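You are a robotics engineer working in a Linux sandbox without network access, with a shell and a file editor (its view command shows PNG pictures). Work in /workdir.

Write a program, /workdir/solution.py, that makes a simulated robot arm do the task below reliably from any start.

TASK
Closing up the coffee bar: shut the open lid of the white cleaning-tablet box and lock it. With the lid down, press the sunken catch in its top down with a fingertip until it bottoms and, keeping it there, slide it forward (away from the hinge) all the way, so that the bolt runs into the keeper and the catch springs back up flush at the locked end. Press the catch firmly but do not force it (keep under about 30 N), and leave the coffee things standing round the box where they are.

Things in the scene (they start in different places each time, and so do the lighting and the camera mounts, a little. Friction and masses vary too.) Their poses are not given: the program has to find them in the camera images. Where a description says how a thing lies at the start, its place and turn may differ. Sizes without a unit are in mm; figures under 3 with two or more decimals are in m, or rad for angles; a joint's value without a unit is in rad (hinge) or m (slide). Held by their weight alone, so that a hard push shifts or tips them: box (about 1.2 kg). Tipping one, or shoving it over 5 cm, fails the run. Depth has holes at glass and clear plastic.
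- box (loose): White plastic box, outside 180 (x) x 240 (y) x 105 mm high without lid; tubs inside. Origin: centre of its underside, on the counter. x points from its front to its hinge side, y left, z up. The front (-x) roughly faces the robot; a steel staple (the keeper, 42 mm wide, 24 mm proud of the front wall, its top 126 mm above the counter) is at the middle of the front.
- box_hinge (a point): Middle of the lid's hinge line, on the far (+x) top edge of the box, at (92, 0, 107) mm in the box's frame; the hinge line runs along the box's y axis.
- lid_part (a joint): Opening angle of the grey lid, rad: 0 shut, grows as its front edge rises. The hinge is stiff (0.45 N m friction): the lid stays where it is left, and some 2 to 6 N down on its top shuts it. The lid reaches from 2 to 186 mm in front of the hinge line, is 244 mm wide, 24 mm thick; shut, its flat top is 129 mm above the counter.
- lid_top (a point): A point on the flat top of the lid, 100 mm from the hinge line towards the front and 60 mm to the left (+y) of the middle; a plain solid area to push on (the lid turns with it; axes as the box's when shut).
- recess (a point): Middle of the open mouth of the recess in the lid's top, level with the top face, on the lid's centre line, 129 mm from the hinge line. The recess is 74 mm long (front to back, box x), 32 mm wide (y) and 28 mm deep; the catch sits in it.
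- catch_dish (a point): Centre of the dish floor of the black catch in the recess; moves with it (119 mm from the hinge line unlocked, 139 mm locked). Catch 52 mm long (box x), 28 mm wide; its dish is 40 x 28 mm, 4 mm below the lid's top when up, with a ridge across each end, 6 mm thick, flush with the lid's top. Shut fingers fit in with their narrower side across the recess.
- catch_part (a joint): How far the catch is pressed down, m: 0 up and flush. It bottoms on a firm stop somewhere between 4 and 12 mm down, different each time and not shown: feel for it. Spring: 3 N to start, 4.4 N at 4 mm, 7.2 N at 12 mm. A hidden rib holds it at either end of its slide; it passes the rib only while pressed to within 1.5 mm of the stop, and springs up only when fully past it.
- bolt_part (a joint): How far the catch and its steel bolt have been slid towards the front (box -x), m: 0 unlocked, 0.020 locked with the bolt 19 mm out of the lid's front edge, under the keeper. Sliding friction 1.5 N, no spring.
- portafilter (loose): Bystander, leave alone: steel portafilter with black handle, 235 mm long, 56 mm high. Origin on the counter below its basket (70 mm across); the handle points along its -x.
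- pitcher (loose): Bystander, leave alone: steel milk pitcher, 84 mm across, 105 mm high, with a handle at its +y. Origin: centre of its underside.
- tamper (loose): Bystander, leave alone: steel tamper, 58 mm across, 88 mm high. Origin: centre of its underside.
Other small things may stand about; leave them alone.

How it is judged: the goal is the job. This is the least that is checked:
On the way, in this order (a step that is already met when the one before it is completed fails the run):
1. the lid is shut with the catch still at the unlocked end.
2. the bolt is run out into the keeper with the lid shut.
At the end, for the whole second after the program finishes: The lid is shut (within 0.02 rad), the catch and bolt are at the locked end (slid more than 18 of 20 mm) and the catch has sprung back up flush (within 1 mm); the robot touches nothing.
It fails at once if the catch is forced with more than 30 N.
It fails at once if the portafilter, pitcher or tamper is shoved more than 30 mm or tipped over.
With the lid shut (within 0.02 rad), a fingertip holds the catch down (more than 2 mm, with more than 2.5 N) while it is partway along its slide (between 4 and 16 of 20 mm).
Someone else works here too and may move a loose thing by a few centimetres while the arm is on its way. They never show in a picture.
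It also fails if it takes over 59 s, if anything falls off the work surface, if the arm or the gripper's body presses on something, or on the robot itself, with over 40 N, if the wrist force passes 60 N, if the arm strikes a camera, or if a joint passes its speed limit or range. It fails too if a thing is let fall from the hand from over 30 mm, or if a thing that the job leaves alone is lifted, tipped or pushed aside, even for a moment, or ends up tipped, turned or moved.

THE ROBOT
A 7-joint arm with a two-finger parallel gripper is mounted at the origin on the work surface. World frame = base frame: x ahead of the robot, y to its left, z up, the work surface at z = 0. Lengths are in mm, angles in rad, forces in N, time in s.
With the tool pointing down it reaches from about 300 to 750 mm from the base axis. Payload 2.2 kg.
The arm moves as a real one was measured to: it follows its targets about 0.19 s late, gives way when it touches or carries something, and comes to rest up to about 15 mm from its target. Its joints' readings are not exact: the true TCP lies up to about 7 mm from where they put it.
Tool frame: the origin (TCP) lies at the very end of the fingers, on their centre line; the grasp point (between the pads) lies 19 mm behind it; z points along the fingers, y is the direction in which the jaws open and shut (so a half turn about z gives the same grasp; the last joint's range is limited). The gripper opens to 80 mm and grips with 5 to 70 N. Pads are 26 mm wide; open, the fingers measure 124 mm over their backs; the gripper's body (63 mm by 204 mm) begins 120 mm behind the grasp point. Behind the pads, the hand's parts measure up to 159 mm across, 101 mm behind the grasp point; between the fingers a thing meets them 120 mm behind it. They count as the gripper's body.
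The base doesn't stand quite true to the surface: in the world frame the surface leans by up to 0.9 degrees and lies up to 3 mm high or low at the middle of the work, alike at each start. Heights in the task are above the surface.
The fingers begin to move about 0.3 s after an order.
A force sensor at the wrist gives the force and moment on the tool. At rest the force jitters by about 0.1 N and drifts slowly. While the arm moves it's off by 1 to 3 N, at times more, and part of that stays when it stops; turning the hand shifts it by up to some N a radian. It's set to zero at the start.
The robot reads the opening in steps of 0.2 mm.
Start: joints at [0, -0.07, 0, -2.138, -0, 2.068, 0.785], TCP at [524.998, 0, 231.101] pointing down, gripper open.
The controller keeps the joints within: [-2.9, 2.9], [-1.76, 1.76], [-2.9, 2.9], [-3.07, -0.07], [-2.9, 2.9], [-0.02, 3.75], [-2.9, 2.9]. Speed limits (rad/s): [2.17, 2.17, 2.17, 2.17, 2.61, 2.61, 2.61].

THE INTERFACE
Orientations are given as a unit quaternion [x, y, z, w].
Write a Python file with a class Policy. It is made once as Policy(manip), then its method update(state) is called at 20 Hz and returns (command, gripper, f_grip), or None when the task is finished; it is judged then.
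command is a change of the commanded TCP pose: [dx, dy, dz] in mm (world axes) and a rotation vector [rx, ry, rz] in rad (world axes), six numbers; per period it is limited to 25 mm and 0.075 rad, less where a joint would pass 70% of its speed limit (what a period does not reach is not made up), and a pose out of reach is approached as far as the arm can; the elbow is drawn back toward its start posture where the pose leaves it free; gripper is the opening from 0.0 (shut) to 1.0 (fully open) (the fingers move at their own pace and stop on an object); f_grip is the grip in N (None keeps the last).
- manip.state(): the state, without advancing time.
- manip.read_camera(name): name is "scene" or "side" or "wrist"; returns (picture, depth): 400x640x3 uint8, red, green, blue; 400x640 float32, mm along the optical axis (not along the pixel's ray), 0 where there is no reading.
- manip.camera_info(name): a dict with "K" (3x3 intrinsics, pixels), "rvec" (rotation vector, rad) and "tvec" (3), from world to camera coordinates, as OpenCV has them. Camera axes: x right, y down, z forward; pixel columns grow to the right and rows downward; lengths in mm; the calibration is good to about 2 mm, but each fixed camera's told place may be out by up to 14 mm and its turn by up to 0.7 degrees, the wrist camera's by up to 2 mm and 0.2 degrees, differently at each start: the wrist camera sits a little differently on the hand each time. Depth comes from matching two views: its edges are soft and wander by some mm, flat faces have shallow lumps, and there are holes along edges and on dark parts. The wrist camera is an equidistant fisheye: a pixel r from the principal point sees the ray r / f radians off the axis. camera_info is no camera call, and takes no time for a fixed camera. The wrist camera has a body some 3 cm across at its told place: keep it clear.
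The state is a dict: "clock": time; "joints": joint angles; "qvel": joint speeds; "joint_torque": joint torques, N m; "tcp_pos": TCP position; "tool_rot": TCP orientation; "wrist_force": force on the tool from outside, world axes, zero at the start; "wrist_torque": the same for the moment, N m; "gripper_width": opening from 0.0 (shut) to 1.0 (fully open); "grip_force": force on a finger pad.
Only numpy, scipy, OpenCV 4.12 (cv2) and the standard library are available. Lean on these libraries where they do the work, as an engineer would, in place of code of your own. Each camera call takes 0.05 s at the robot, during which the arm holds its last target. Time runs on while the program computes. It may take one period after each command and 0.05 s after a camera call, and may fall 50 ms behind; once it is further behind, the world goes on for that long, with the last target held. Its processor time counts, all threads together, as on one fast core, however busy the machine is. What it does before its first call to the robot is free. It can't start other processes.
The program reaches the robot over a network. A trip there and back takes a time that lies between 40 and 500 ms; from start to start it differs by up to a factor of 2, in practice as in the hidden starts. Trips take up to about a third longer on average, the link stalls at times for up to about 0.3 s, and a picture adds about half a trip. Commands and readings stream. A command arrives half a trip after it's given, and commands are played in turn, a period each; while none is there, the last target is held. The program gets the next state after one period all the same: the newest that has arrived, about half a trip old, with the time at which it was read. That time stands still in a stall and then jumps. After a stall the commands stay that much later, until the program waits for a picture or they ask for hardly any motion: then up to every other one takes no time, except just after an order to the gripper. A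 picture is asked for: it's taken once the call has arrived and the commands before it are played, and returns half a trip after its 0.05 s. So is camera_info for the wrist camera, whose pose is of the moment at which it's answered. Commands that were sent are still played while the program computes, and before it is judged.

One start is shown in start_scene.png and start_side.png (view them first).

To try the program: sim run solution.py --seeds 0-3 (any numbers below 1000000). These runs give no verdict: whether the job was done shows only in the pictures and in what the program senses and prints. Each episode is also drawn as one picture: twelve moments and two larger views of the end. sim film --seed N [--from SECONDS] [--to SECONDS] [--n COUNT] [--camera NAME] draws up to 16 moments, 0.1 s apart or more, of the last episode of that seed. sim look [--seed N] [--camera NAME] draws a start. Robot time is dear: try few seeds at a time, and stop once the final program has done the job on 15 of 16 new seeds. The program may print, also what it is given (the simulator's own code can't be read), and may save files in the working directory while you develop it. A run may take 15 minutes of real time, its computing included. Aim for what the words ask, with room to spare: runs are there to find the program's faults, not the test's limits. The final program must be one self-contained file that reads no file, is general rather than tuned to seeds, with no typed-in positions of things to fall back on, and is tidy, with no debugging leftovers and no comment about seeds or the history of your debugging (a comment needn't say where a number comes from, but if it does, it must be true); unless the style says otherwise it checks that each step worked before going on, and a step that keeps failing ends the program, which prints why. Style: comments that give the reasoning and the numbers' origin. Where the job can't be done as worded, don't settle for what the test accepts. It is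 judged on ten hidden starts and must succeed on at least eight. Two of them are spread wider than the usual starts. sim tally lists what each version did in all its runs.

View /workdir/start_scene.png

View /workdir/start_side.png

```bash
cd /workdir; ls -la; sim --help; sim run --help; sim look --help; sim film --help; nproc; python3 -c "import numpy,scipy,cv2,sys;print(sys.version,numpy.__version__,scipy.__version__)"; python3 -c "import matplotlib"
```

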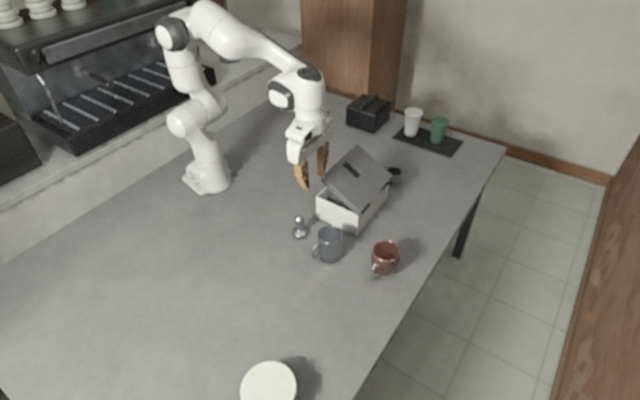

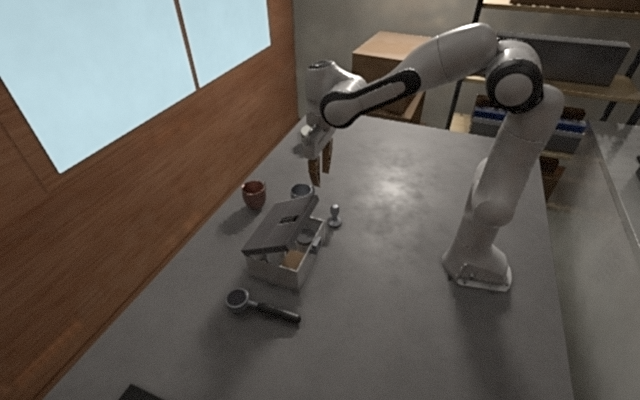

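```text
total 644
drwxr-xr-x  3 agent agent   4096 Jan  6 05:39 .
drwxr-xr-x 23 root  root    4096 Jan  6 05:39 ..
drwxr-xr-x  2 agent agent   4096 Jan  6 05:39 pics
-rw-r--r--  1 agent agent 300183 Jan  1  1970 start_scene.png
-rw-r--r--  1 agent agent 340750 Jan  1  1970 start_side.png
usage: sim [-h] {run,look,film,tally} ...

positional arguments:
  {run,look,film,tally}

options:
  -h, --help            show this help message and exit
usage: sim run [-h] [--seeds SEEDS] [--film] program

positional arguments:
  program

options:
  -h, --help     show this help message and exit
  --seeds SEEDS
  --film
usage: sim look [-h] [--seed SEED] [--camera CAMERA]

options:
  -h, --help       show this help message and exit
  --seed SEED
  --camera CAMERA
usage: sim film [-h] [--seed SEED] [--from START] [--to STOP] [--n N]
                [--camera CAMERA]

options:
  -h, --help       show this help message and exit
  --seed SEED
  --from START
  --to STOP
  --n N
  --camera CAMERA
4
3.13.15 (main, Aug  5 2026, 12:25:43) [GCC 15.3.0] 2.3.5 1.16.1
Traceback (most recent call last):
  File "<string>", line 1, in <module>
    import matplotlib
ModuleNotFoundError: No module named 'matplotlib'
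```

```bash
cd /workdir; for s in 0 1 2 3 4 5; do for c in scene side wrist; do sim look --seed $s --camera $c; done; done; ls pics
```

```text
picture: /workdir/pics/look_1.png
picture: /workdir/pics/look_2.png
picture: /workdir/pics/look_3.png
picture: /workdir/pics/look_4.png
picture: /workdir/pics/look_5.png
picture: /workdir/pics/look_6.png
picture: /workdir/pics/look_7.png
picture: /workdir/pics/look_8.png
picture: /workdir/pics/look_9.png
picture: /workdir/pics/look_10.png
picture: /workdir/pics/look_11.png
picture: /workdir/pics/look_12.png
picture: /workdir/pics/look_13.png
picture: /workdir/pics/look_14.png
picture: /workdir/pics/look_15.png
picture: /workdir/pics/look_16.png
picture: /workdir/pics/look_17.png
picture: /workdir/pics/look_18.png
look_1.png
look_10.png
look_11.png
look_12.png
look_13.png
look_14.png
look_15.png
look_16.png
look_17.png
look_18.png
look_2.png
look_3.png
look_4.png
look_5.png
look_6.png
look_7.png
look_8.png
look_9.png
```

```bash
cd /workdir; python3 -c "
import cv2,numpy as np
im=[cv2.imread(f'pics/look_{i}.png') for i in range(1,19)]
print(im[0].shape)
for k in range(2):
  cv2.imwrite(f'm{k}.png',np.vstack([np.hstack(im[9*k+3*j:9*k+3*j+3]) for j in range(3)]))"
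```

View /workdir/m0.png

View /workdir/m1.png

```text
(400, 640, 3)
```

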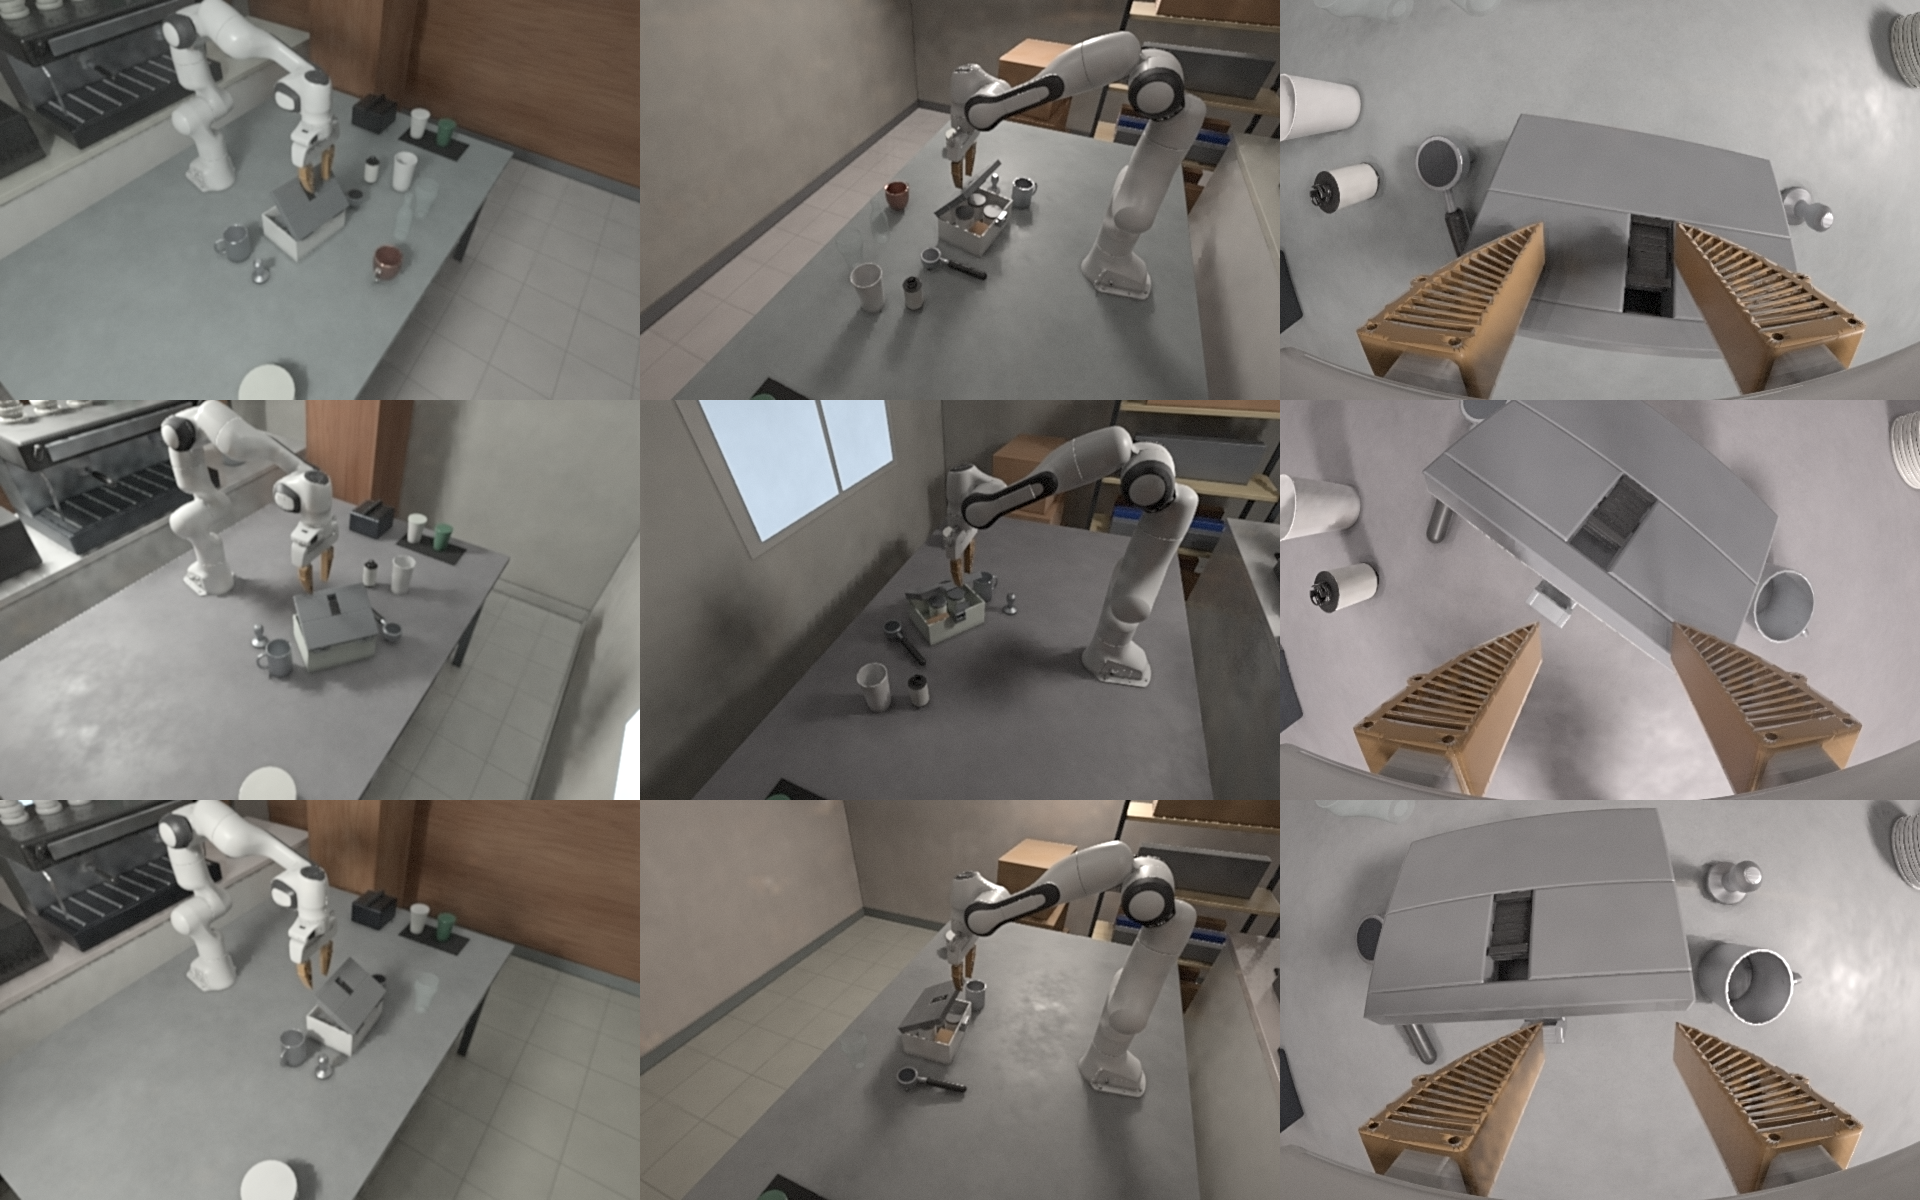

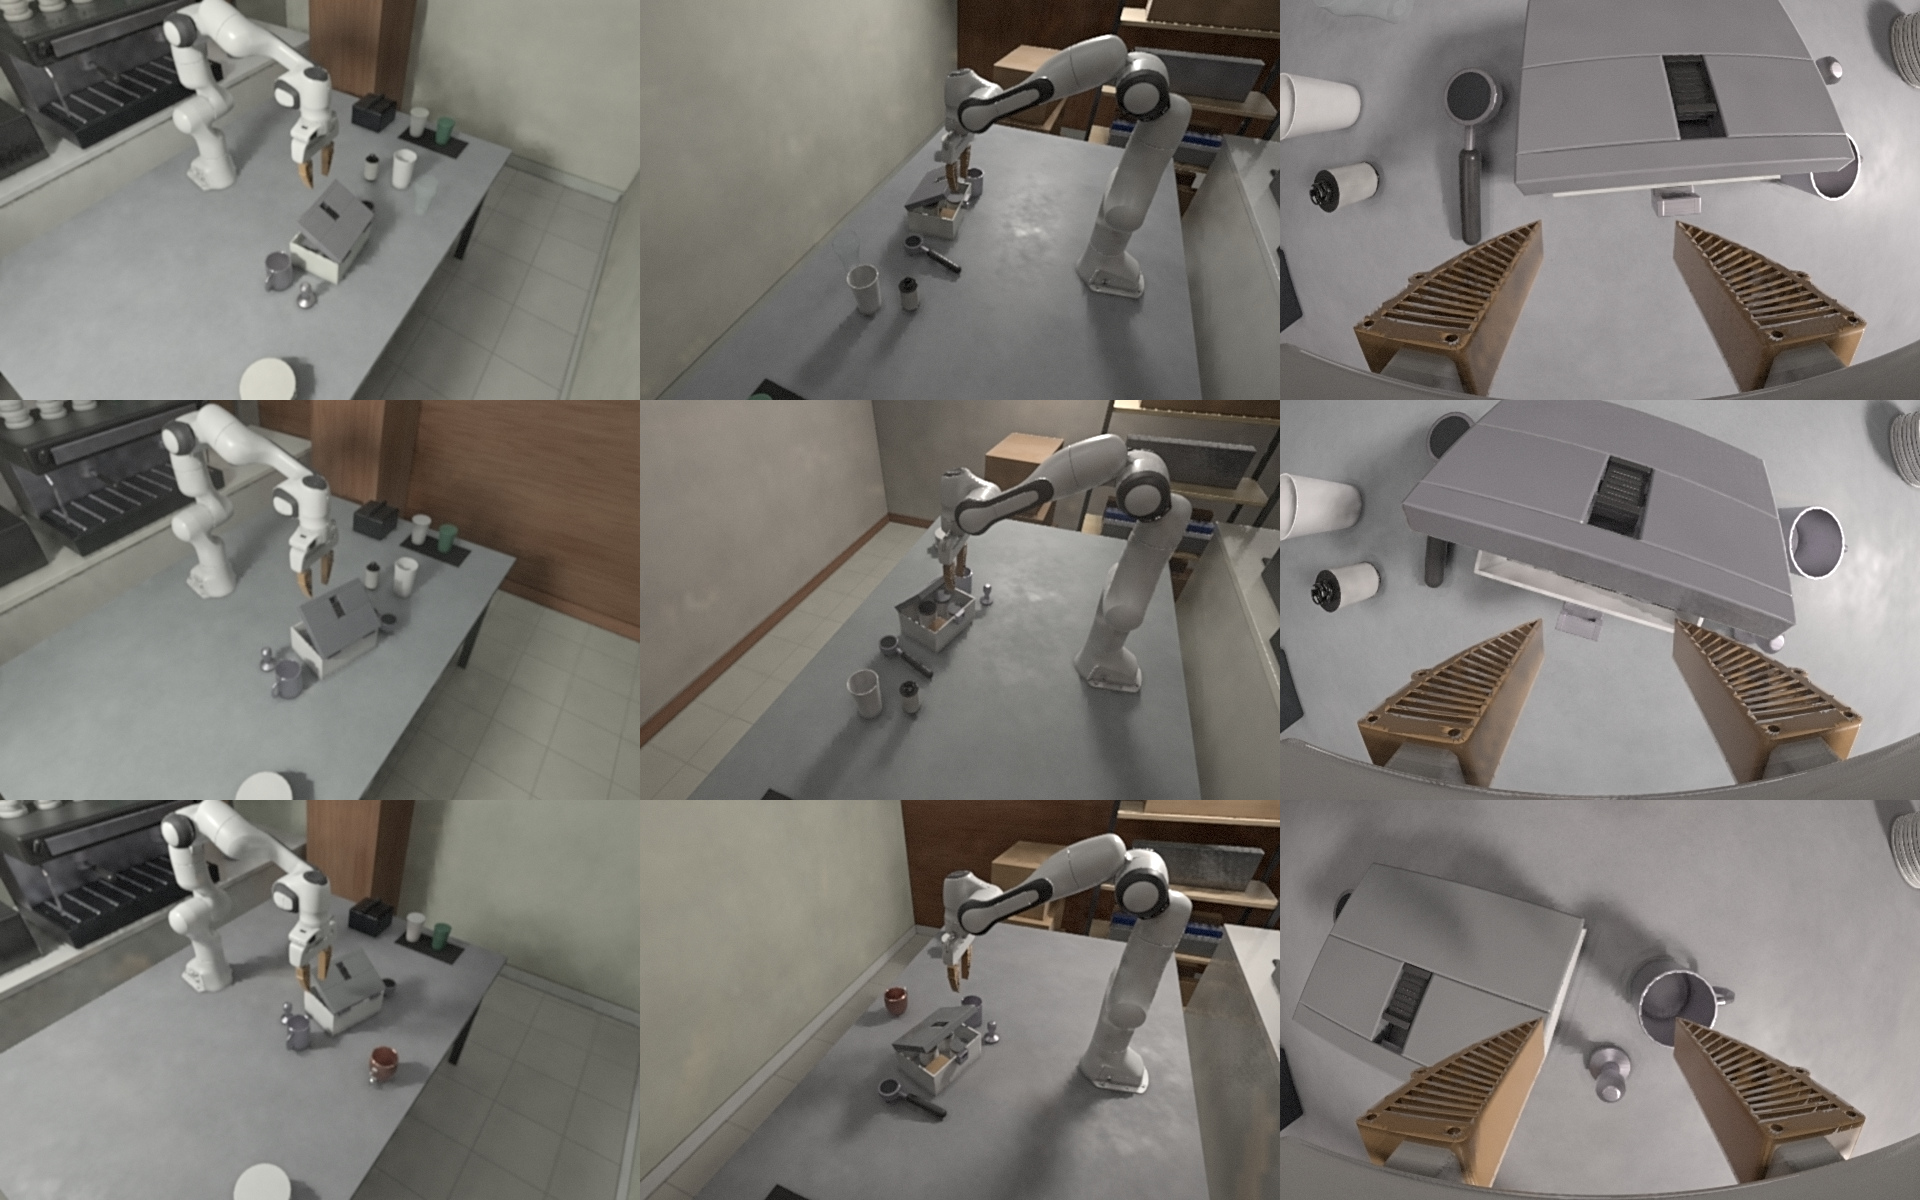

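```bash
cd /workdir; mkdir -p data; cat > collect.py <<'E'
import numpy as np, pickle, time
from scipy.spatial.transform import Rotation as R
class Policy:
    def __init__(s,m):
        s.m=m; s.g=s.run(); s.log=[]; s.d={}
    def update(s,st):
        s.st=st
        c=next(s.g,None); s.log.append((st,c)); return c
    def snap(s,tag,cams):
        for c in cams:
            im,d=s.m.read_camera(c); s.d[tag,c]=(im,d,s.m.camera_info(c),s.m.state())
            print(tag,c,s.m.state()['clock'])
    def run(s):
        s.snap('0',['scene','side','wrist'])
        for i in range(20): yield ([0,0,8,0,0,0],1,20)
        for i in range(10): yield ([-3,0,0,0,0,0],0,20)
        for i in range(40): yield ([0]*6,0,20)
        s.snap('1',['scene','side','wrist'])
        print(s.st, s.d['1','wrist'][2])
        pickle.dump((s.d,s.log),open('data/c_%d.pkl'%int(s.d['0','scene'][0].sum()),'wb'))
        print(int(s.d['0','scene'][0].sum()))
E
time sim run collect.py --seeds 0-3; ls data
```

```text
seed 0: ran (6.62 s)
  peaks (forces smoothed over 0.04 s; joint_speed as a share of its limit): {'wrist_N': 1.29, 'joint_speed': 0.19}
  printed:
    0 scene 0.175
    0 side 0.4417
    0 wrist 0.8417
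    1 scene 4.6167
    1 side 4.85
    1 wrist 5.2333
    {'clock': 4.325, 'joints': array([ 2.07283648e-05, -1.75764036e-01,  8.94546353e-06, -1.84882754e+00,
           -1.25317963e-05,  1.67244848e+00,  7.84987411e-01]), 'qvel': array([ 0.00076531,  0.00052126,  0.00109728, -0.00108213,  0.00015132,
            0.00028564,  0.00047552]), 'joint_torque': array([-4.22117817e-02, -2.62712123e+01, -2.62183733e-01,  2.24594154e+01,
            6.68326640e-01,  2.00264779e+00,  1.36961282e-02]), 'tcp_pos': array([5.04196996e+02, 1.11981035e-02, 3.89070166e+02]), 'tool_rot': array([ 9.99999952e-01,  2.17001933e-05, -3.07510265e-04,  7.01806642e-06]), 'wrist_force': array([ 0.03597465, -0.01794457, -0.32820466]), 'wrist_torque': array([-0.00548158,  0.00639007,  0.0071941 ]), 'grip_force': 0.0, 'gripper_width': 0.005614906832298136} {'K': array([[324.10828839,   0.        , 321.87081857],
           [  0.        , 324.10828839, 202.11590277],
           [  0.        ,   0.        ,   1.        ]]), 'rvec': array([-2.10125406,  2.10087352,  0.24114082]), 'tvec': array([  3.80083675, 425.94799885, 689.02040857])}
    86241908
seed 1: ran (6.69 s)
  peaks (forces smoothed over 0.04 s; joint_speed as a share of its limit): {'wrist_N': 1.29, 'joint_speed': 0.19}
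  printed:
    0 scene 0.1917
    0 side 0.4
    0 wrist 0.8
    1 scene 4.6
    1 side 4.8917
    1 wrist 5.3167
    {'clock': 4.3, 'joints': array([ 3.71388148e-06, -1.75751679e-01, -1.65955493e-05, -1.84881397e+00,
           -1.26350552e-05,  1.67248668e+00,  7.85006638e-01]), 'qvel': array([ 3.04687394e-05,  6.00391582e-04, -2.44913491e-03, -1.47024385e-03,
           -1.58315844e-03, -4.32069290e-04, -6.60434772e-04]), 'joint_torque': array([-6.74915104e-02, -2.62803520e+01, -2.59355945e-01,  2.24472762e+01,
            6.32857402e-01,  2.02121977e+00, -8.50619788e-03]), 'tcp_pos': array([ 5.04213276e+02, -1.03415862e-02,  3.89073778e+02]), 'tool_rot': array([ 9.99999959e-01, -8.98836598e-06, -2.87807296e-04,  4.83299301e-06]), 'wrist_force': array([-0.24979968,  0.23550486,  0.06120522]), 'wrist_torque': array([0.00089333, 0.00787196, 0.00822177]), 'grip_force': 0.0, 'gripper_width': 0.005614906832298136} {'K': array([[324.10828839,   0.        , 321.87081857],
           [  0.        , 324.10828839, 202.11590277],
           [  0.        ,   0.        ,   1.        ]]), 'rvec': array([-2.10125948,  2.10087927,  0.24113092]), 'tvec': array([  3.79955604, 425.95924371, 689.01610252])}
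    99511809
seed 2: ran (6.53 s)
  peaks (forces smoothed over 0.04 s; joint_speed as a share of its limit): {'wrist_N': 1.28, 'joint_speed': 0.19}
  printed:
    0 scene 0.2417
    0 side 0.4667
    0 wrist 0.7917
    1 scene 4.5167
    1 side 4.7333
    1 wrist 5.1833
    {'clock': 4.2917, 'joints': array([-1.32112376e-05, -1.75740931e-01,  2.35279353e-05, -1.84880408e+00,
            2.93164128e-05,  1.67250243e+00,  7.85006384e-01]), 'qvel': array([ 5.50406736e-04, -1.20809973e-03, -1.52789734e-03, -1.86408877e-04,
            6.82887654e-04,  5.40409748e-05,  5.13089438e-04]), 'joint_torque': array([-5.15423688e-02, -2.62568916e+01, -2.85314916e-01,  2.24250789e+01,
            6.38001603e-01,  2.03102329e+00, -8.73510523e-03]), 'tcp_pos': array([5.04221464e+02, 1.40961094e-02, 3.89074471e+02]), 'tool_rot': array([ 9.99999961e-01,  2.92164257e-07, -2.80360757e-04, -1.25229654e-05]), 'wrist_force': array([ 0.21684934, -0.05414848, -0.2459444 ]), 'wrist_torque': array([-0.00686689,  0.0083724 ,  0.0040972 ]), 'grip_force': 0.0, 'gripper_width': 0.005614906832298136} {'K': array([[324.10828839,   0.        , 321.87081857],
           [  0.        , 324.10828839, 202.11590277],
           [  0.        ,   0.        ,   1.        ]]), 'rvec': array([-2.10126349,  2.10088242,  0.24112423]), 'tvec': array([  3.79830038, 425.96386768, 689.01338956])}
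    89126440
seed 3: ran (6.77 s)
  peaks (forces smoothed over 0.04 s; joint_speed as a share of its limit): {'wrist_N': 1.3, 'joint_speed': 0.19}
  printed:
    0 scene 0.2083
    0 side 0.4417
    0 wrist 0.9167
    1 scene 4.6833
    1 side 4.9333
    1 wrist 5.4
    {'clock': 4.4083, 'joints': array([-8.23445155e-06, -1.75771461e-01,  9.31794093e-06, -1.84880597e+00,
            1.68772526e-06,  1.67247060e+00,  7.85024610e-01]), 'qvel': array([ 0.00048451, -0.00062019,  0.00032963,  0.00109956,  0.00081109,
            0.00131262, -0.00064078]), 'joint_torque': array([-6.63076991e-02, -2.62636000e+01, -2.49812109e-01,  2.24477449e+01,
            6.38266729e-01,  2.04686697e+00, -1.05676113e-02]), 'tcp_pos': array([5.04209301e+02, 1.07458249e-03, 3.89086168e+02]), 'tool_rot': array([ 9.99999960e-01, -1.19211461e-05, -2.81953612e-04, -2.11747681e-08]), 'wrist_force': array([-0.06115859, -0.01092674, -0.31626941]), 'wrist_torque': array([-0.00820968, -0.00506779, -0.00175543]), 'grip_force': 0.0, 'gripper_width': 0.005614906832298136} {'K': array([[324.10828839,   0.        , 321.87081857],
           [  0.        , 324.10828839, 202.11590277],
           [  0.        ,   0.        ,   1.        ]]), 'rvec': array([-2.10125017,  2.10086995,  0.24114771]), 'tvec': array([  3.80035528, 425.94680624, 689.02259091])}
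    98218275
seed 0 drawn, picture: /workdir/pics/film_4_0.png
seed 1 drawn, picture: /workdir/pics/film_4_1.png
seed 2 drawn, picture: /workdir/pics/film_4_2.png
seed 3 drawn, picture: /workdir/pics/film_4_3.png
4 run
c_86241908.pkl
c_89126440.pkl
c_98218275.pkl
c_99511809.pkl

real	0m14.492s
user	0m0.025s
sys	0m0.008s
```

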